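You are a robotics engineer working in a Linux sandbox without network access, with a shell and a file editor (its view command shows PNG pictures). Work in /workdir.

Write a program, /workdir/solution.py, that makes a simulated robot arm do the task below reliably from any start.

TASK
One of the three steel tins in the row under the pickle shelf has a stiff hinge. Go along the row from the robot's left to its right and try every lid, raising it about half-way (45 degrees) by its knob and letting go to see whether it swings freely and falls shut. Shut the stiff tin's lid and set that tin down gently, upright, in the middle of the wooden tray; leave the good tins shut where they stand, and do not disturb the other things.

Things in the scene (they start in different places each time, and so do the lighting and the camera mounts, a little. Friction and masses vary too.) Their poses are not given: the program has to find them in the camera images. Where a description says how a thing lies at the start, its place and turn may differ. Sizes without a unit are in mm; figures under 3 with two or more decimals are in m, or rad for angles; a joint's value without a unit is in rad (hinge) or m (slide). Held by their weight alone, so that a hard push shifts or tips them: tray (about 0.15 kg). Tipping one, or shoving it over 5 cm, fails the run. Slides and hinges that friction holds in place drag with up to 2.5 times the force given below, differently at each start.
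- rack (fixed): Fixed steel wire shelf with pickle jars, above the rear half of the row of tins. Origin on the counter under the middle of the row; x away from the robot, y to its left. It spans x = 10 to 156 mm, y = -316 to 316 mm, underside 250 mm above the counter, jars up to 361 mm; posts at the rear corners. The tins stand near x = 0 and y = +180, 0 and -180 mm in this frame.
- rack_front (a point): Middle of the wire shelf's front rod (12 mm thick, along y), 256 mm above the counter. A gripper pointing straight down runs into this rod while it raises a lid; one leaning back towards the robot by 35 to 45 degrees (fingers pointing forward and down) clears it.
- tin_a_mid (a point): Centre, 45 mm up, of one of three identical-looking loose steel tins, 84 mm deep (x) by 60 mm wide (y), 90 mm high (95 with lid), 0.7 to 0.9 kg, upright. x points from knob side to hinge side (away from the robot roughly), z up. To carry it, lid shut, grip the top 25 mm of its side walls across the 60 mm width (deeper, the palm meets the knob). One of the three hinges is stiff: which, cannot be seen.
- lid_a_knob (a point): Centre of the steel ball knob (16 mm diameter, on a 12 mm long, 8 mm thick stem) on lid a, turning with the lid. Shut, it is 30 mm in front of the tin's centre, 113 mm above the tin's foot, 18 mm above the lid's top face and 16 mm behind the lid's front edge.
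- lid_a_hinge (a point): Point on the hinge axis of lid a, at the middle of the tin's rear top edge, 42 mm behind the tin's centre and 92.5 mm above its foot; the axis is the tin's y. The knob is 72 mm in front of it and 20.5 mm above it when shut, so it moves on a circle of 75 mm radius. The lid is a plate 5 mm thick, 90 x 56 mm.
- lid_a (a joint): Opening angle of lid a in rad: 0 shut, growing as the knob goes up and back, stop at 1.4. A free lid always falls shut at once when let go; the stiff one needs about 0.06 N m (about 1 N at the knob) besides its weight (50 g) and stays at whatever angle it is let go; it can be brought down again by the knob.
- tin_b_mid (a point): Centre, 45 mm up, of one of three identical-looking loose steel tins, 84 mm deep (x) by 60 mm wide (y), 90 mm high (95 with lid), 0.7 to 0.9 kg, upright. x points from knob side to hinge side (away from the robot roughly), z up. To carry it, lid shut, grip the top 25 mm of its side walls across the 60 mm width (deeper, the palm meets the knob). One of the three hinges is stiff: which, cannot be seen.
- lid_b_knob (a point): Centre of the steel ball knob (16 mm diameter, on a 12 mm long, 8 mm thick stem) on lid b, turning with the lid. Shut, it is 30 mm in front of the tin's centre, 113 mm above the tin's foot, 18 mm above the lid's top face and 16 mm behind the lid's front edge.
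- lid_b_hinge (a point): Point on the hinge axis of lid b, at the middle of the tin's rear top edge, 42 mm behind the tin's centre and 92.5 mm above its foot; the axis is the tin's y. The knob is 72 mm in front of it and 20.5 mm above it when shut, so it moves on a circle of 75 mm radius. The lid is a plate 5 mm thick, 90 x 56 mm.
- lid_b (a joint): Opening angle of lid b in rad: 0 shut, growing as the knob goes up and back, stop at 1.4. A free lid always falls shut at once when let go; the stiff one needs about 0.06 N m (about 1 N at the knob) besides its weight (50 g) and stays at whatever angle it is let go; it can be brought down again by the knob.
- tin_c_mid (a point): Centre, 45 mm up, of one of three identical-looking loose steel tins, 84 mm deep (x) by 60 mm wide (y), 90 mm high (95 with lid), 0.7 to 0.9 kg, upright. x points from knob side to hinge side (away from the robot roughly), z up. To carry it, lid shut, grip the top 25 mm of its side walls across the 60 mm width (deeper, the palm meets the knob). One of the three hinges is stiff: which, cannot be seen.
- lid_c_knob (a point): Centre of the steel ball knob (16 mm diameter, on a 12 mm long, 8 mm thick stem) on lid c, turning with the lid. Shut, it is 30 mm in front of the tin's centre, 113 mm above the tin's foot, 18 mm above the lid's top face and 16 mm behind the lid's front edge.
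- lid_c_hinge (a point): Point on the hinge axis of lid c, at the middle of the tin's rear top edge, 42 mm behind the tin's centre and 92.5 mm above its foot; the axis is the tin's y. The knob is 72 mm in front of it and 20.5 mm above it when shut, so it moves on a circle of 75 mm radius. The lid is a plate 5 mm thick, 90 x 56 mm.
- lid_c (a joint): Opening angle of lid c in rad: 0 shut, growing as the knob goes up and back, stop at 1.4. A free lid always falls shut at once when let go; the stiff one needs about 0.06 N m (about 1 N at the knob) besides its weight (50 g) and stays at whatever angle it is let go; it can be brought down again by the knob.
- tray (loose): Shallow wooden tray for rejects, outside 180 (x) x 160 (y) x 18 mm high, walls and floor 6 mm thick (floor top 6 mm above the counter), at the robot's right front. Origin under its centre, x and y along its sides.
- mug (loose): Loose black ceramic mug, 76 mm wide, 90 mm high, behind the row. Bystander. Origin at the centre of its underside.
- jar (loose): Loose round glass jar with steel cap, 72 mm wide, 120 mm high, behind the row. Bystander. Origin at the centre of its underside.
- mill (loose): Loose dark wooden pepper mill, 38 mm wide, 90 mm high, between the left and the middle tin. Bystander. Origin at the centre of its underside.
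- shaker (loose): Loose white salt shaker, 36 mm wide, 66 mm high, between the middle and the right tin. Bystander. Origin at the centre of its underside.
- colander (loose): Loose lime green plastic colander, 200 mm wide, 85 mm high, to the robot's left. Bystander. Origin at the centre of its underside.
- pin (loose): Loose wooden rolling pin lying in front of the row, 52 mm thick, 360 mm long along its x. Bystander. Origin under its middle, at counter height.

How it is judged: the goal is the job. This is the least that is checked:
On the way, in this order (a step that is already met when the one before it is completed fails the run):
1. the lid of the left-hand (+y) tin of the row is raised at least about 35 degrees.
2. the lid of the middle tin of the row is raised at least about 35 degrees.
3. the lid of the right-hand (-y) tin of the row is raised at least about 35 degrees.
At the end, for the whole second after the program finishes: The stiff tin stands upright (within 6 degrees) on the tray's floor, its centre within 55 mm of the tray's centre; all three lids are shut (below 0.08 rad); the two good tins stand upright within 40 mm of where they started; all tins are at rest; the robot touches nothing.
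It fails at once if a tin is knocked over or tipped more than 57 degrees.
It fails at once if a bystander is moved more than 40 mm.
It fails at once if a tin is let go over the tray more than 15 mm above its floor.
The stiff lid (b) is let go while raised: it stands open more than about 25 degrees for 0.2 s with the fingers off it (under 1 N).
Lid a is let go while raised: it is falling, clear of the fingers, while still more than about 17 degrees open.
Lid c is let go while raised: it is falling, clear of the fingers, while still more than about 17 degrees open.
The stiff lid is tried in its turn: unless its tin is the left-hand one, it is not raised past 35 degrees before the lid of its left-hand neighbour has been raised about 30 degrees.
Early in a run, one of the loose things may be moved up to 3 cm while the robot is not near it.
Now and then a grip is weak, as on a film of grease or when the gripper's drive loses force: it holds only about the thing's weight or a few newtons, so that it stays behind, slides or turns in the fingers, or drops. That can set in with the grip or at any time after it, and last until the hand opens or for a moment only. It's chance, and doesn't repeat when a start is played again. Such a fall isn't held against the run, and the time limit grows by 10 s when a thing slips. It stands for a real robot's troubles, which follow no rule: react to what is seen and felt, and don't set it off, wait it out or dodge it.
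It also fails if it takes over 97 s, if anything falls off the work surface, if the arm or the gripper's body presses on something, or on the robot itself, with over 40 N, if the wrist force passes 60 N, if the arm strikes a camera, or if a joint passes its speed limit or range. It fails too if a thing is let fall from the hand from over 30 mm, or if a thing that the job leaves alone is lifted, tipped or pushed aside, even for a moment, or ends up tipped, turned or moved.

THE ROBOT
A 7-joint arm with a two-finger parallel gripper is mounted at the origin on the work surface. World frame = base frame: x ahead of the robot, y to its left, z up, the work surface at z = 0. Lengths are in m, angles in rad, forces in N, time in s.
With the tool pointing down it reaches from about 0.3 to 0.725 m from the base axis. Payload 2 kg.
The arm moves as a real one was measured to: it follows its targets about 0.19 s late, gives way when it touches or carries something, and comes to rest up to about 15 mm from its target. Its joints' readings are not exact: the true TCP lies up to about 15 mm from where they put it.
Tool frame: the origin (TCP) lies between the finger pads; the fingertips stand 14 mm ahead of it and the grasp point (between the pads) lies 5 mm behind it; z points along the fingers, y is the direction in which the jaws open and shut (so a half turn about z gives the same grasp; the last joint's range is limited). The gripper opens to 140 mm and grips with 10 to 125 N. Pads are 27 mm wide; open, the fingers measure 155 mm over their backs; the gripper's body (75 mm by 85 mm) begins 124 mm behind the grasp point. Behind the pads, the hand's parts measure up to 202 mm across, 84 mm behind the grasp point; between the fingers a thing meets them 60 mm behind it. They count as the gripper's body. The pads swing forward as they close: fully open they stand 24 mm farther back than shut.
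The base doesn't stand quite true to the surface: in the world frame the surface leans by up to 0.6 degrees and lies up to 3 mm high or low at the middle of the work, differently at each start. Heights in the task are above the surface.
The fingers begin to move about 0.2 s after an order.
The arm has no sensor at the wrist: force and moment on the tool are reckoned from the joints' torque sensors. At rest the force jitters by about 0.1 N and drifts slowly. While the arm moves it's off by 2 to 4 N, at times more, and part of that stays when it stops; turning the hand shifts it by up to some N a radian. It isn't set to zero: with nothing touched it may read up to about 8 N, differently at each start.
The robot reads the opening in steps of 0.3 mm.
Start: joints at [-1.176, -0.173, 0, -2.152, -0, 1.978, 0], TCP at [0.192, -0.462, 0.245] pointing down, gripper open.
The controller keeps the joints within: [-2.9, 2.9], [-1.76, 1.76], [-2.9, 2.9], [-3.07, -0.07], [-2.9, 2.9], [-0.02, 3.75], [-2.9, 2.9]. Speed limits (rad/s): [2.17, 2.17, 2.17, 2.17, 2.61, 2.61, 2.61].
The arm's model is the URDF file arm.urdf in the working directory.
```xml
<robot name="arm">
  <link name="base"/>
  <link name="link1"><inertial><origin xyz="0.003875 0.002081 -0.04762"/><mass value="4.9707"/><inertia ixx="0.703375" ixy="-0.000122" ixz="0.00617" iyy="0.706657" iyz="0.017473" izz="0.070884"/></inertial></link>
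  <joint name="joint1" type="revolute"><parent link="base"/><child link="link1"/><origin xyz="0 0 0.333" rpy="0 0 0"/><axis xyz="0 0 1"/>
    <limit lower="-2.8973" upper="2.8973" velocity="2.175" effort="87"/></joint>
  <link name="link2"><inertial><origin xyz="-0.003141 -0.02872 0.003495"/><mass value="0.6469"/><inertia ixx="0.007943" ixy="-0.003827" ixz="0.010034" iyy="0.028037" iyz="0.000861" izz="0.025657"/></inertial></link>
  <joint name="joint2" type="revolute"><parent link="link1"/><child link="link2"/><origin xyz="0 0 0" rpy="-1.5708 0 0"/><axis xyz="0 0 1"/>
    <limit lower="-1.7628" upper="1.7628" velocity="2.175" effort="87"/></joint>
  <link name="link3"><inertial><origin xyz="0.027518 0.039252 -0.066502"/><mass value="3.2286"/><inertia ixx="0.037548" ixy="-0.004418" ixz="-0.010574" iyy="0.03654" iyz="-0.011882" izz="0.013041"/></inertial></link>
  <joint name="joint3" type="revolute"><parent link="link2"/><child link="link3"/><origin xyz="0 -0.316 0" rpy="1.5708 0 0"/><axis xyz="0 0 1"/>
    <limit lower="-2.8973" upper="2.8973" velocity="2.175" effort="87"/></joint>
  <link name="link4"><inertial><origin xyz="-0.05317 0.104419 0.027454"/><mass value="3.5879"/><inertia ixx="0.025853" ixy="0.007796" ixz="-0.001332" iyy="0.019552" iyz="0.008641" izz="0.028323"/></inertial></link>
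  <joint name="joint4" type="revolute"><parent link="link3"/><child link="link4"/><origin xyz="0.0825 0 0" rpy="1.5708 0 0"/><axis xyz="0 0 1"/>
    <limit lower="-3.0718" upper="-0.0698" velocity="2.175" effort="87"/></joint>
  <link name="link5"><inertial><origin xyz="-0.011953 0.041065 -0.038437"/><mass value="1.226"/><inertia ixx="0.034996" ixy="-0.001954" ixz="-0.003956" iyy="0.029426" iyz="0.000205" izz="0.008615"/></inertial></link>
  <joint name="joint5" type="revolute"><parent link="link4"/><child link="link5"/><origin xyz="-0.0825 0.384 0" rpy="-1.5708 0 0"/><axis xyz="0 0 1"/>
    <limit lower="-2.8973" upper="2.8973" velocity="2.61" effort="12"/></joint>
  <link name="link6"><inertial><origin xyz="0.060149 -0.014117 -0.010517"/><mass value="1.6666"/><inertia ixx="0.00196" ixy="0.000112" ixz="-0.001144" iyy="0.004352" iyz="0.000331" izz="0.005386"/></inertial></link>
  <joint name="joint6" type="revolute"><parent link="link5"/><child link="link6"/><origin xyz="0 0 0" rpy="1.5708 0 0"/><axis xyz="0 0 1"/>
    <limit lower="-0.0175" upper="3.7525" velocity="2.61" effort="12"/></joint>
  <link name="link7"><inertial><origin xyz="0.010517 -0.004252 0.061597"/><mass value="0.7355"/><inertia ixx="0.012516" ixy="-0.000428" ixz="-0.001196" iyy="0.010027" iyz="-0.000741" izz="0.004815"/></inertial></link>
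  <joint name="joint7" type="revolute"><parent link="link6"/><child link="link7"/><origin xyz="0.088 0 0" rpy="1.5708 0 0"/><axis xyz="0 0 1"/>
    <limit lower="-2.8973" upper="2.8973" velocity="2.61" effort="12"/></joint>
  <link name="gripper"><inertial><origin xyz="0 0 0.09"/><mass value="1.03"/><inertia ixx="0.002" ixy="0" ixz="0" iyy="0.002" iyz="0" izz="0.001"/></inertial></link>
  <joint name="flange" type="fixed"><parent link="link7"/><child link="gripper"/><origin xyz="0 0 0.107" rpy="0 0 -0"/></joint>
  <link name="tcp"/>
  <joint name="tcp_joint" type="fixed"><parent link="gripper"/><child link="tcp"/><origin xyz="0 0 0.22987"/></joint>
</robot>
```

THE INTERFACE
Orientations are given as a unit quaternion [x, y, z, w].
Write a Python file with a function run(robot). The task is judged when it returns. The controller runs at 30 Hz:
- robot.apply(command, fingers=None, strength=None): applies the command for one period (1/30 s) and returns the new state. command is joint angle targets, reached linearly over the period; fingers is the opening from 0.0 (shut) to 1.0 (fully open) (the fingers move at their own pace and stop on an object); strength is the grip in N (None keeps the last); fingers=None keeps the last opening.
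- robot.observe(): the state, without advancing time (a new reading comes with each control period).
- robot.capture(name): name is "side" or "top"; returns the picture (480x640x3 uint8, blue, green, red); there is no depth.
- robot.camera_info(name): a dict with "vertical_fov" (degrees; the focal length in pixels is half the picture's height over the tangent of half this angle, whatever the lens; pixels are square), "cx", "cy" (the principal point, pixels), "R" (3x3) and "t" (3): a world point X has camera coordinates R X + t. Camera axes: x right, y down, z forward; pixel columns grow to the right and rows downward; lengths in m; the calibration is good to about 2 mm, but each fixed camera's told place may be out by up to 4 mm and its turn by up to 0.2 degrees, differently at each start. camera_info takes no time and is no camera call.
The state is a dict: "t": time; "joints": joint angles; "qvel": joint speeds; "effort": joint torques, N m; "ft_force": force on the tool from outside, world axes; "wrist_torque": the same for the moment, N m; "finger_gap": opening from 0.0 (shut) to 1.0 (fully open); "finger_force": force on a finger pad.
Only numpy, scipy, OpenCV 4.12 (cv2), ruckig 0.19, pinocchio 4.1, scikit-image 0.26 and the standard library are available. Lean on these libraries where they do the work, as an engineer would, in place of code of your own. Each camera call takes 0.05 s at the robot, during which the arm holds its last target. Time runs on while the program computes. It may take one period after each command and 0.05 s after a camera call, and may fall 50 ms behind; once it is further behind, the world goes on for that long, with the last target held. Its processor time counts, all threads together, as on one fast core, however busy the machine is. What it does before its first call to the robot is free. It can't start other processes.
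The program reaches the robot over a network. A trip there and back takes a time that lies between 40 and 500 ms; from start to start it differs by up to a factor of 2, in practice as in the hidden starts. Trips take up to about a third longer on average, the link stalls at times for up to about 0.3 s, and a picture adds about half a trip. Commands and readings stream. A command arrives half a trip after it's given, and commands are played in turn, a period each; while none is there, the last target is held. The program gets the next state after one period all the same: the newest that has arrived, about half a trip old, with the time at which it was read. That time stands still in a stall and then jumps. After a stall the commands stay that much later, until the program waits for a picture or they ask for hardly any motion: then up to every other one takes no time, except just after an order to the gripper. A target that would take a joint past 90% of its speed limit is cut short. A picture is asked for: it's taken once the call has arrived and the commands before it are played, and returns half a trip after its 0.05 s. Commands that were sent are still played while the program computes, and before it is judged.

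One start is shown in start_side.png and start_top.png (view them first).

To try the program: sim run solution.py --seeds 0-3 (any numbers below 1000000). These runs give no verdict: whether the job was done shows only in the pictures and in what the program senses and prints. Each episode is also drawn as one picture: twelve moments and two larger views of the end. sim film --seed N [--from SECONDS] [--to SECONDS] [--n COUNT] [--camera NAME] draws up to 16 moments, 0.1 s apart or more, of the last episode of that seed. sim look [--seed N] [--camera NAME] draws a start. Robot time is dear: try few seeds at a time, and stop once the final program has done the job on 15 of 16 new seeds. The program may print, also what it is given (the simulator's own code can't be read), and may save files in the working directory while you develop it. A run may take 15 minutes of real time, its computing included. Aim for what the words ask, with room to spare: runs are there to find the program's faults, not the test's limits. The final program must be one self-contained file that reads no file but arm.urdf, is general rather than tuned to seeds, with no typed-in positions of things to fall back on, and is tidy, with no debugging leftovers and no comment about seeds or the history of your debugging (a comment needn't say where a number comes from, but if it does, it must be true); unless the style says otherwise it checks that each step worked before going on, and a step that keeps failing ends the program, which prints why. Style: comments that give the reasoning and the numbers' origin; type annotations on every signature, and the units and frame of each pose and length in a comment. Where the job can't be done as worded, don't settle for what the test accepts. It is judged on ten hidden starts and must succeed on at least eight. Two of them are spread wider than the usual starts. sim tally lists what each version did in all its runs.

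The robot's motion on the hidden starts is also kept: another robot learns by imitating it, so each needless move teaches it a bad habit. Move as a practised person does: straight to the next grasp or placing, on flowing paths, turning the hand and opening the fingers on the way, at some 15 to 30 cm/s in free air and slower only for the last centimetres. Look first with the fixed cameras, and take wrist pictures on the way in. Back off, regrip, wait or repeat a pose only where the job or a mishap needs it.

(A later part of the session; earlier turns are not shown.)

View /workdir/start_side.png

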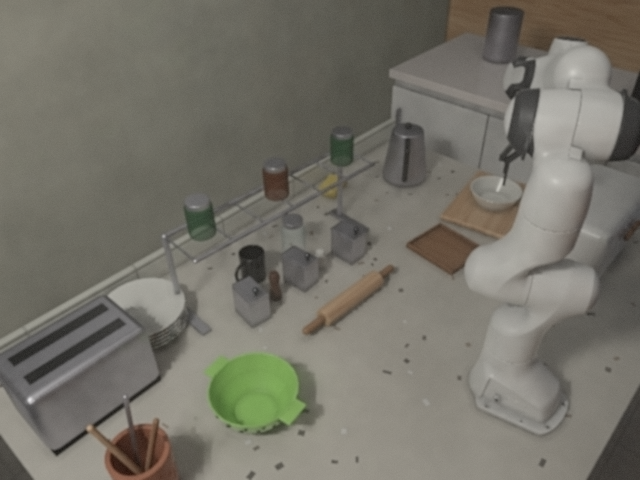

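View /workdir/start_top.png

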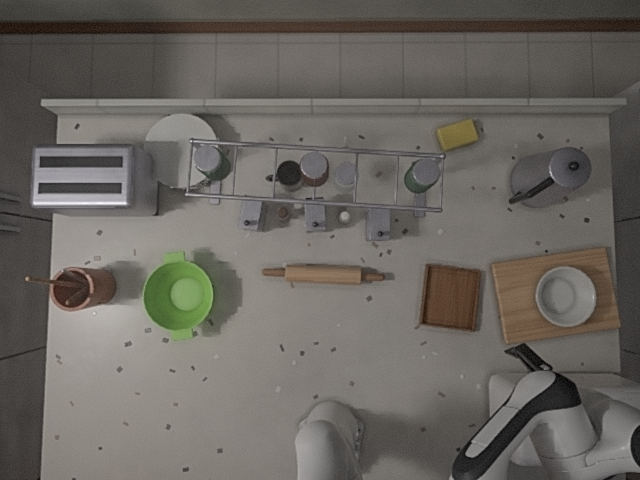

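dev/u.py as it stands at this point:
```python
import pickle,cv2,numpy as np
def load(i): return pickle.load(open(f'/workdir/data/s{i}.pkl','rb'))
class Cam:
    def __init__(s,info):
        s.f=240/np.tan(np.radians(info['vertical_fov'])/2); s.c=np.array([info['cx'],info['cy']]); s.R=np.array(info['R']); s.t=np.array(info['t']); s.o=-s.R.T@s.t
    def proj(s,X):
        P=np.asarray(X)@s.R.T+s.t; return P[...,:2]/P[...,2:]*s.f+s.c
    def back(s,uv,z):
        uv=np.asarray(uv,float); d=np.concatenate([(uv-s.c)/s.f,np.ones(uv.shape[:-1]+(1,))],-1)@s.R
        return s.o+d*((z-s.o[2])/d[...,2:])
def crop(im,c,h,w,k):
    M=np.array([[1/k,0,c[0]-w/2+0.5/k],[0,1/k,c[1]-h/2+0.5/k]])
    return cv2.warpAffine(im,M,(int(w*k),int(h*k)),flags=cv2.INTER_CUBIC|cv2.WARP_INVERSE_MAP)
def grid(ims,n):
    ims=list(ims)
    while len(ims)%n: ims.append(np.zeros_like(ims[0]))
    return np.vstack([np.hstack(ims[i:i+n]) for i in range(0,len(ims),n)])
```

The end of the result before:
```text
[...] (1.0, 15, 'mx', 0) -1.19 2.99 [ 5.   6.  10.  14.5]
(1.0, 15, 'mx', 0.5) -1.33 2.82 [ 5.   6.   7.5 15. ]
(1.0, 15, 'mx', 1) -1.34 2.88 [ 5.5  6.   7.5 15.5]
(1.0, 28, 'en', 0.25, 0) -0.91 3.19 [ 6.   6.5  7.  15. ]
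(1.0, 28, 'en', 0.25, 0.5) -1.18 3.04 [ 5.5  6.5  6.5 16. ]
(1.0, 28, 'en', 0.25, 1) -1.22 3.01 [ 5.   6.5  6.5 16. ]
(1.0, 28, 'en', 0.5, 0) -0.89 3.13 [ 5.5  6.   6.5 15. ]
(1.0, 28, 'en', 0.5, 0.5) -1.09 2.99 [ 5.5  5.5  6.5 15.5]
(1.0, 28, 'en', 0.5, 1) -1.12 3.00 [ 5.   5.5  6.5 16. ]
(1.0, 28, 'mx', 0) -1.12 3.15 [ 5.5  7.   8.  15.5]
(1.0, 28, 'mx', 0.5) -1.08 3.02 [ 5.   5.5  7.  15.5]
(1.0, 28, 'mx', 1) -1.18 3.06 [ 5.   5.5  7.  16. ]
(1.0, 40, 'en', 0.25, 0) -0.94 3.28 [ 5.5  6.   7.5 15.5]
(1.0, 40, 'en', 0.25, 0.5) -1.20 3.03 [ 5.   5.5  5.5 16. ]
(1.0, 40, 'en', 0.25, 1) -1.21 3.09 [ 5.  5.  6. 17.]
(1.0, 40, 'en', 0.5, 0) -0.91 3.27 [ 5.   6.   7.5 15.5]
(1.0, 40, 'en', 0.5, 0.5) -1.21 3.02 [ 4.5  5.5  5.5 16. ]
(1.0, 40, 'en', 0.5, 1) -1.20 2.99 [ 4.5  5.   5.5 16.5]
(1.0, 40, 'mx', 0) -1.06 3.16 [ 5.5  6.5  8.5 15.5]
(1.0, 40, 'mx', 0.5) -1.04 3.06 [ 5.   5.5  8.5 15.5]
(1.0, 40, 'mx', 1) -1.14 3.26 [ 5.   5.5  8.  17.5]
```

```bash
cd /workdir; cat > solution.py <<'E'
"""Try the lids of three tins, shut the stiff one and carry its tin to the tray."""
from __future__ import annotations

import itertools
from collections import deque
from collections.abc import Callable, Iterator, Sequence
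from dataclasses import dataclass
from typing import Any

import cv2
import numpy as np
import pinocchio as pin
import ruckig
from scipy.interpolate import BSpline
from scipy.spatial.transform import Rotation

Array = np.ndarray
MM = 1e-3
DT = 1 / 30
UP = np.array([0.0, 0.0, 1.0])

KNOB = np.array([-30, 0, 113]) * MM
HINGE = np.array([42, 0, 92.5]) * MM
LID_TOP = 95 * MM
TIN_WIDTH = 60 * MM
TIN_PITCH = 180 * MM
TIN_WEIGHT = 0.8 * 9.81
TRAY_SIZE = np.array([180, 160]) * MM
TRAY_FLOOR = 6 * MM

FULL_GAP = 140 * MM
FLANGE = np.array([0, 0, -229.87]) * MM
PAD_CORNER = np.array([-13.5, 0, 14]) * MM
GRASP_POINT = np.array([0, 0, -5]) * MM


class Failure(Exception):
    """A step could not be done."""


def turn(yaw: float) -> Array:
    return Rotation.from_euler("z", yaw).as_matrix()


@dataclass
class Tin:
    foot: Array
    yaw: float

    def point(self, local: Array) -> Array:
        return self.foot + local @ turn(self.yaw).T

    def knob(self, angle: float = 0.0) -> Array:
        return self.point(swing(KNOB, angle))


def swing(local: Array, angle: float) -> Array:
    return HINGE + (local - HINGE) @ Rotation.from_euler("y", angle).as_matrix().T


# ---------------------------------------------------------------- seeing

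class View:
    def __init__(self, picture: Array, info: dict[str, Any]) -> None:
        self.focal = picture.shape[0] / 2 / np.tan(np.radians(info["vertical_fov"]) / 2)
        self.principal = np.array([info["cx"], info["cy"]])
        self.rotation = np.asarray(info["R"])
        self.eye = -self.rotation.T @ np.asarray(info["t"])
        colour = cv2.log(picture.astype(np.float32) + 10)
        self.light = cv2.transform(colour, np.full((1, 3), 1 / 3))
        blue = cv2.GaussianBlur(colour[..., 0] - colour[..., 2], (0, 0), 1.0)
        self.blue = blue - np.median(blue[150:350:4, 150:500:4])

    def project(self, points: Array) -> Array:
        local = (points - self.eye) @ self.rotation.T
        return local[..., :2] / local[..., 2:] * self.focal + self.principal

    def unproject(self, pixels: Array, height: float) -> Array:
        rays = np.c_[(pixels - self.principal) / self.focal, np.ones(len(pixels))] @ self.rotation
        return self.eye + rays * (height - self.eye[2]) / rays[:, 2:]

    def sample(self, layer: Array, points: Array) -> Array:
        pixels = self.project(points).astype(np.float32).reshape(-1, points.shape[-2], 2)
        values = cv2.remap(layer, pixels, None, cv2.INTER_CUBIC, borderMode=cv2.BORDER_REPLICATE)
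        return values.reshape(points.shape[:-1])

    def sight_line(self, point: Array) -> Array:
        ray = self.eye - point
        return ray / ray[2]


def grid(xs: Sequence[float], ys: Sequence[float], z: float = 0.0) -> Array:
    x, y = np.meshgrid(xs, ys, indexing="ij")
    return np.stack([x, y, np.full(x.shape, z)], axis=-1)


def ring(view: View, centres: Array, radius: float) -> Array:
    angles = np.linspace(0, 2 * np.pi, 16, endpoint=False)
    circle = radius * np.c_[np.cos(angles), np.sin(angles), np.zeros(16)]
    return view.sample(view.light, centres[:, None] + circle)


def knob_contrast(view: View, centres: Array) -> Array:
    return np.percentile(ring(view, centres, 13.5 * MM), 20, axis=1) - np.percentile(ring(view, centres, 4.5 * MM), 60, axis=1)


def find_knobs(view: View, base: float = 0.0, yaws: Sequence[float] = (0.0,)) -> tuple[Array, Array]:
    spots = cv2.GaussianBlur(view.light, (0, 0), 4) - cv2.GaussianBlur(view.light, (0, 0), 1.8)
    rows, columns = np.nonzero((spots == cv2.dilate(spots, np.ones((5, 5)))) & (spots > 0.08))
    centres = view.unproject(np.c_[columns, rows], base + KNOB[2])
    centres = centres[np.hypot(*centres[:, :2].T) < 0.85]
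    lid = grid([15 * MM, 28 * MM, 40 * MM], [-15 * MM, 0, 15 * MM], LID_TOP - KNOB[2]).reshape(-1, 3)
    blue = np.max([np.percentile(view.sample(view.blue, centres[:, None] + lid @ turn(yaw).T), 30, axis=1) for yaw in yaws], axis=0)
    scores = np.clip(knob_contrast(view, centres) / 0.4, 0, 1) * np.clip(blue / 0.06, 0, 1)
    return centres[scores > 0.15], scores[scores > 0.15]


def fit_tin(view: View, knob: Array, yaw: float, span: float) -> Tin:
    steps = np.arange(-4, 4.1, 0.4) * MM
    centres = knob + grid(steps, steps).reshape(-1, 3)
    rim = np.sqrt(np.clip(ring(view, centres, 10.5 * MM) - ring(view, centres, 5.5 * MM), 0, None))
    knob = centres[rim.mean(axis=1).argmax()]

    across = np.arange(21, 38.1, 1.0) * MM
    side = grid(np.arange(-12, 70, 2.0) * MM, across, 93 * MM - KNOB[2])
    sides = np.stack([side, side * [1, -1, 1]])
    yaws = yaw + np.arange(-span, span, np.radians(0.5))
    points = knob + sides.reshape(-1, 3) @ Rotation.from_euler("z", yaws).as_matrix().transpose(0, 2, 1)
    points = points.reshape(len(yaws), *sides.shape)
    energy = sum((weight * np.diff(view.sample(layer, points).mean(axis=2))) ** 2 for layer, weight in ((view.light, 1.0), (view.blue, 2.5)))
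    sharpness = np.sqrt(energy.mean(axis=2)).sum(axis=1)
    inner = np.argmax(cv2.GaussianBlur(sharpness[:, None], (1, 0), 0, sigmaY=1.5))
    yaw = float(yaws[inner])
    return Tin(knob - turn(yaw) @ KNOB, yaw)


def find_row(view: View) -> list[Tin]:
    knobs, scores = find_knobs(view)
    keep = np.argsort(-scores)[:20]
    best, row = 0.0, None
    for trio in itertools.combinations(keep[np.argsort(-knobs[keep, 1])], 3):
        steps = np.diff(knobs[list(trio)], axis=0)
        in_row = (np.abs(np.linalg.norm(steps, axis=1) - TIN_PITCH).max() < 50 * MM
                  and np.linalg.norm(steps[0] - steps[1]) < 100 * MM and np.abs(steps[:, 0]).max() < 90 * MM)
        if in_row and scores[list(trio)].prod() > best:
            best, row = scores[list(trio)].prod(), knobs[list(trio)]
    if row is None:
        raise Failure("no row of three tins in the top picture")
    along = row[0] - row[2]
    return [fit_tin(view, knob, np.arctan2(-along[0], along[1]), np.radians(22)) for knob in row]


def find_tin_near(view: View, tin: Tin, reach: float, span: float = np.radians(20)) -> Tin | None:
    knobs, scores = find_knobs(view, tin.foot[2], tin.yaw + np.arange(-span, span + 0.01, np.radians(20)))
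    near = np.linalg.norm(knobs - tin.knob(), axis=1) < reach
    if not near.any() or scores[near].max() < 0.3:
        return None
    return fit_tin(view, knobs[near][scores[near].argmax()], tin.yaw, span)


def find_tray(view: View) -> tuple[Array, float]:
    cell = 5 * MM
    points = grid(np.arange(0.1, 0.85, cell), np.arange(-0.75, 0.2, cell), 12 * MM)
    wood = np.clip((-view.sample(view.blue, points) - 0.1) / 0.2, 0, 1)
    offsets = grid(*[np.arange(-30, 31) * cell] * 2)
    best = (0.0, np.zeros(3), 0.0)
    for yaw in np.radians(np.arange(-90, 90, 5)):
        outside = (np.abs(offsets @ turn(yaw))[..., :2] - TRAY_SIZE / 2).max(axis=-1)
        inside, border = outside < 0, (outside >= 0) & (outside < 20 * MM)
        rim = inside & (outside > -20 * MM)
        match = cv2.filter2D(wood, -1, (inside / inside.sum() + rim / rim.sum()) / 2 - border / border.sum())
        index = np.unravel_index(match.argmax(), match.shape)
        if match[index] > best[0]:
            best = (float(match[index]), points[index], float(yaw))
    if best[0] < 0.6:
        raise Failure("no tray in the top picture")
    return np.array([*best[1][:2], TRAY_FLOOR]), best[2]


def pad_setback(gap: float) -> float:
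    return 24 * MM * (gap / FULL_GAP) ** 2.4


def find_hand(view: View, tool: pin.SE3, gap: float) -> tuple[Array, float]:
    """World shift from where `tool` says the fingers are to where they are seen, at the same height."""
    axes = tool.rotation
    tip = tool.act(np.array([13.5 * MM, 0, 14 * MM - pad_setback(gap)]))
    ray = axes.T @ (tip - view.eye)
    slant = ray / ray[0] * 27 * MM
    cell = np.array([1.5, 0.5]) * MM
    half = gap / 2

    def plane(margin_z: float, margin_y: float) -> tuple[Array, Array]:
        zs = np.arange(-88 * MM - margin_z, 16 * MM + margin_z, cell[0])
        ys = np.arange(-half - 40 * MM - margin_y, half + 40 * MM + margin_y, cell[1])
        return np.meshgrid(zs, ys, indexing="ij")

    def outline(z: Array, y: Array) -> Array:
        y = (np.abs(y) - half) / MM
        z = z / MM
        return ((y > 0.5) & (y < 7) & (z < 0)) | ((y > 0.5) & (y < 13) & (z < -49)) | ((y > 0.5) & (y < 30) & (z < -75))

    z, y = plane(0, 0)
    flanks = np.any([outline(z - depth * slant[2], y - depth * slant[1]) for depth in np.linspace(0, 1, 6)], axis=0)
    drawing = cv2.GaussianBlur(-0.6 * outline(z, y).astype(np.float32) - 0.4 * flanks.astype(np.float32), (0, 0), 3, sigmaY=2)
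    margin = np.array([36, 50]) * cell
    z, y = plane(*margin)
    seen = view.sample(view.light, tip + np.stack([0 * z, y, z], axis=-1) @ axes.T)
    match = cv2.matchTemplate(seen, drawing, cv2.TM_CCOEFF_NORMED)
    index = np.unravel_index(match.argmax(), match.shape)
    dz, dy = index * cell - margin
    shift = axes @ [0, dy, dz]
    return shift - shift[2] * view.sight_line(tip + shift), float(match[index])


# ---------------------------------------------------------------- moving

def hand_rotation(yaw: float, lean: float) -> Array:
    return Rotation.from_euler("ZY", [yaw, -lean]).as_matrix() @ np.diag([1.0, -1.0, -1.0])


def curve(corners: Sequence[Array]) -> Array:
    degree = min(2, len(corners) - 1)
    knots = np.r_[np.zeros(degree), np.linspace(0, 1, len(corners) - degree + 1), np.ones(degree)]
    return BSpline(knots, np.array(corners), degree)(np.linspace(0, 1, 200))


def progress(length: float, speed: float, creep_length: float = 0.0, creep_speed: float = 0.03) -> Array:
    """Distances along a path at each control period."""
    request = ruckig.InputParameter(1)
    request.max_acceleration, request.max_jerk = [0.6], [3.0]
    legs = [(length - creep_length, speed, creep_speed), (length, creep_speed, 0.0)] if creep_length else [(length, speed, 0.0)]
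    distances, time = [], DT
    for end, top_speed, end_speed in legs:
        request.target_position, request.target_velocity, request.max_velocity = [end], [end_speed], [top_speed]
        leg = ruckig.Trajectory(1)
        ruckig.Ruckig(1).calculate(request, leg)
        while time < leg.duration:
            distances.append(leg.at_time(time)[0][0])
            time += DT
        time -= leg.duration
        request.current_position, request.current_velocity = [end], [end_speed]
    return np.array([*distances, length])


class Kinematics:
    def __init__(self) -> None:
        self.model = pin.buildModelFromUrdf("arm.urdf")
        self.data = self.model.createData()
        self.frame = self.model.getFrameId("tcp")
        self.low = self.model.lowerPositionLimit + 0.07
        self.high = self.model.upperPositionLimit - 0.07

    def pose(self, joints: Array) -> pin.SE3:
        pin.framesForwardKinematics(self.model, self.data, joints)
        return self.data.oMf[self.frame].copy()

    def jacobian(self, joints: Array, spot: Array) -> tuple[pin.SE3, Array]:
        jacobian = pin.computeFrameJacobian(self.model, self.data, joints, self.frame, pin.LOCAL_WORLD_ALIGNED)
        tool = self.data.oMf[self.frame].copy()
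        jacobian[:3] -= pin.skew(tool.rotation @ spot) @ jacobian[3:]
        return tool, jacobian

    def solve(self, spot: Array, place: Array, rotation: Array, give: Array, posture: Array, guess: Array, rounds: int, stay: float = 3.0) -> Array:
        joints = guess.copy()
        for _ in range(rounds):
            tool, jacobian = self.jacobian(joints, spot)
            turning = rotation.T / give[:, None]
            excess = np.clip(joints, self.low, self.high) - joints
            rows = np.vstack([jacobian[:3] / (0.1 * MM), turning @ jacobian[3:], stay * np.eye(7), np.diag(500.0 * (excess != 0))])
            wanted = np.r_[(place - tool.act(spot)) / (0.1 * MM), turning @ pin.log3(rotation @ tool.rotation.T), stay * (posture - joints), 500.0 * excess]
            step = np.linalg.solve(rows.T @ rows, rows.T @ wanted)
            joints += step * min(1.0, 0.2 / max(np.abs(step).max(), 1e-9))
            if np.abs(step).max() < 1e-4:
                break
        return joints

    def plan(self, start: Array, spot: Array, path: Array, rotation: Array, give: Array, distances: Array, turn_span: tuple[float, float] = (0, 1), tidy: float = 0.0) -> Array:
        marks = np.r_[0, np.cumsum(np.linalg.norm(np.diff(path, axis=0), axis=1))]
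        places = np.stack([np.interp(distances, marks, axis) for axis in path.T], axis=1)
        posture = start * (1 - tidy * np.array([0, 0, 1, 0, 1, 0, 1]))
        goal = self.solve(spot, path[-1], rotation, give, posture, start, 60, 1.5 if tidy else 4.0)
        first = self.pose(start).rotation
        twist = pin.log3(first.T @ self.pose(goal).rotation)
        plan = [start]
        for place, share in zip(places, distances / marks[-1]):
            turned = np.clip((share - turn_span[0]) / (turn_span[1] - turn_span[0]), 0, 1)
            plan.append(self.solve(spot, place, first @ pin.exp3(twist * turned), give, start + share * (goal - start), plan[-1], 4, 6.0))
        return np.array(plan)
E
cat > dev/t1.py <<'E'
import sys,time; sys.path[:0]=['dev','.']
from solution import *
from u import load,crop,grid as G
import pickle
np.set_printoptions(precision=3,suppress=True,linewidth=200)
T=[]
for i in range(18):
    d=load(i); t0=time.process_time(); v=View(d['top'][0],d['top_info']); r=find_row(v); t1=time.process_time(); tr=find_tray(v); t2=time.process_time()
    v2=View(d['top'][1],d['top_info']); r2=[find_tin_near(v2,t,.045) for t in r]
    k,s=find_knobs(v)
    print(i,np.degrees([t.yaw for t in r]).round(1),np.degrees([a.yaw-b.yaw for a,b in zip(r,r2)]).round(1),np.round([np.linalg.norm(a.knob()-b.knob())*1e3 for a,b in zip(r,r2)],1),np.sort(s)[::-1][:6].round(2),tr[0],np.degrees(tr[1]).round(),'%.2f %.2f'%(t1-t0,t2-t1))
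    im=cv2.resize(d['top'][0],None,fx=2,fy=2)
    for t in r: cv2.polylines(im,[(v.project(t.point(np.array([[-46,30,93],[44,30,93],[44,-30,93],[-46,-30,93]])*1e-3))*2+.5).round().astype(int)],True,(0,0,255))
    cv2.polylines(im,[(v.project(tr[0]+np.array([[-90,80,12],[90,80,12],[90,-80,12],[-90,-80,12]])@turn(tr[1]).T*1e-3)*2+.5).round().astype(int)],True,(0,255,0))
    T.append(im[360:700,400:1000])
cv2.imwrite('/tmp/a.png',G(T,3))
log,pics,it,isd=pickle.load(open('data/e1.pkl','rb')); K=Kinematics()
for a,b,s in pics[1:]:
    t0=time.process_time();print(find_hand(View(a,it),K.pose(s['joints']),s['finger_gap']*.14),time.process_time()-t0)
E
OMP_NUM_THREADS=1 python dev/t1.py
```

View /tmp/a.png

```text
0 [-13.3  -5.3 -10.8] [-0. -0. -0.] [0.8 0.6 0. ] [1.   1.   1.   0.33 0.32 0.31] [ 0.365 -0.315  0.006] -10.0 0.11 0.09
1 [4.1 5.1 6.1] [-0.  -0.   0.5] [0.  0.  0.4] [1.   1.   1.   0.96 0.87 0.87] [ 0.505 -0.215  0.006] 5.0 0.09 0.09
2 [ -3.9 -11.4  -9.9] [-0. -0. -0.] [0.  0.  0.4] [1.   1.   1.   0.95 0.9  0.87] [ 0.375 -0.335  0.006] -5.0 0.10 0.09
3 [ 7.9  1.4 -4.6] [-0.5 -0.  -0. ] [0.6 0.6 0. ] [1.   1.   1.   0.94 0.94 0.69] [ 0.445 -0.33   0.006] -10.0 0.11 0.09
4 [-10.6  -7.6  -5.6] [-0. -0. -0.] [0.4 0.  0. ] [1.   1.   1.   0.77 0.52 0.51] [ 0.46  -0.275  0.006] 5.0 0.12 0.08
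5 [-6.2 -7.2  2.8] [-0. -0. -0.] [0.  0.1 0.1] [1.   1.   1.   0.94 0.75 0.55] [ 0.42  -0.25   0.006] 15.0 0.11 0.08
6 [ 1.7 -3.8  3.2] [-0.5  0.5 -0. ] [0.4 0.6 0. ] [1.   1.   1.   0.4  0.34 0.29] [ 0.445 -0.33   0.006] 20.0 0.11 0.09
7 [-2.6 -7.6  1.9] [-0.  1. -1.] [0.  0.  0.3] [1.   1.   1.   0.79 0.54 0.5 ] [ 0.43  -0.245  0.006] -5.0 0.10 0.09
8 [ 1.4  0.9 -2.1] [-0.  -0.   0.5] [0.  0.  0.4] [1.   1.   1.   0.49 0.47 0.46] [ 0.43  -0.365  0.006] 0.0 0.12 0.10
9 [ 9.6 -1.4  8.1] [-0.   0.5 -0. ] [0.  0.4 0.6] [1.   1.   1.   0.9  0.87 0.57] [ 0.51  -0.285  0.006] -5.0 0.12 0.09
10 [ 0.5 -2.5 -7. ] [-0.5 -0.  -0.5] [0.1 0.5 0. ] [1.   1.   1.   0.95 0.93 0.82] [ 0.385 -0.275  0.006] -10.0 0.11 0.09
11 [ -5.9  -0.4 -10.4] [-0.   0.5  0.5] [0.  0.  0.4] [1.   1.   1.   0.91 0.91 0.75] [ 0.33  -0.28   0.006] -10.0 0.11 0.13
12 [-8.9 -3.4 -0.9] [-0. -0. -0.] [0. 0. 0.] [1.   1.   1.   0.97 0.9  0.65] [ 0.335 -0.265  0.006] -15.0 0.12 0.09
13 [-9.8  1.2 -3.8] [-0.  -0.5 -0.5] [0.  0.4 0. ] [1.   1.   1.   0.9  0.58 0.48] [ 0.43  -0.255  0.006] -5.0 0.11 0.10
14 [ 4.4  6.9 -2.1] [-0.  -0.5 -0. ] [0.  0.4 0.4] [1.   1.   1.   0.98 0.93 0.9 ] [ 0.36  -0.275  0.006] -5.0 0.15 0.09
15 [ 1.  -7.   0.5] [-0. -0. -0.] [0. 0. 0.] [1.   1.   1.   1.   0.84 0.53] [ 0.53  -0.34   0.006] -5.0 0.12 0.08
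16 [4.4 6.4 1.4] [-0.   0.5 -0. ] [0.  0.  0.4] [1.   1.   1.   0.78 0.67 0.5 ] [ 0.415 -0.325  0.006] 5.0 0.15 0.08
17 [ 0.4 -8.6 -3.6] [-0.  -0.  -1.5] [0.  0.  0.4] [1.   1.   0.98 0.53 0.46 0.34] [ 0.485 -0.32   0.006] 10.0 0.10 0.08
(array([-0.006, -0.   ,  0.   ]), 0.9093299508094788) 0.024702693000000053
(array([-0.006,  0.002,  0.   ]), 0.8283352255821228) 0.010423668000000497
(array([-0.006,  0.003,  0.   ]), 0.8384126424789429) 0.008922645000000173
(array([-0.006,  0.003,  0.   ]), 0.8639819622039795) 0.009772554999999628
(array([-0.005,  0.002,  0.   ]), 0.8257180452346802) 0.015243831999999458
(array([-0.005,  0.009,  0.   ]), 0.8921076059341431) 0.010064975999999781
(array([-0.004,  0.009,  0.   ]), 0.8847764730453491) 0.010425485999999928
```

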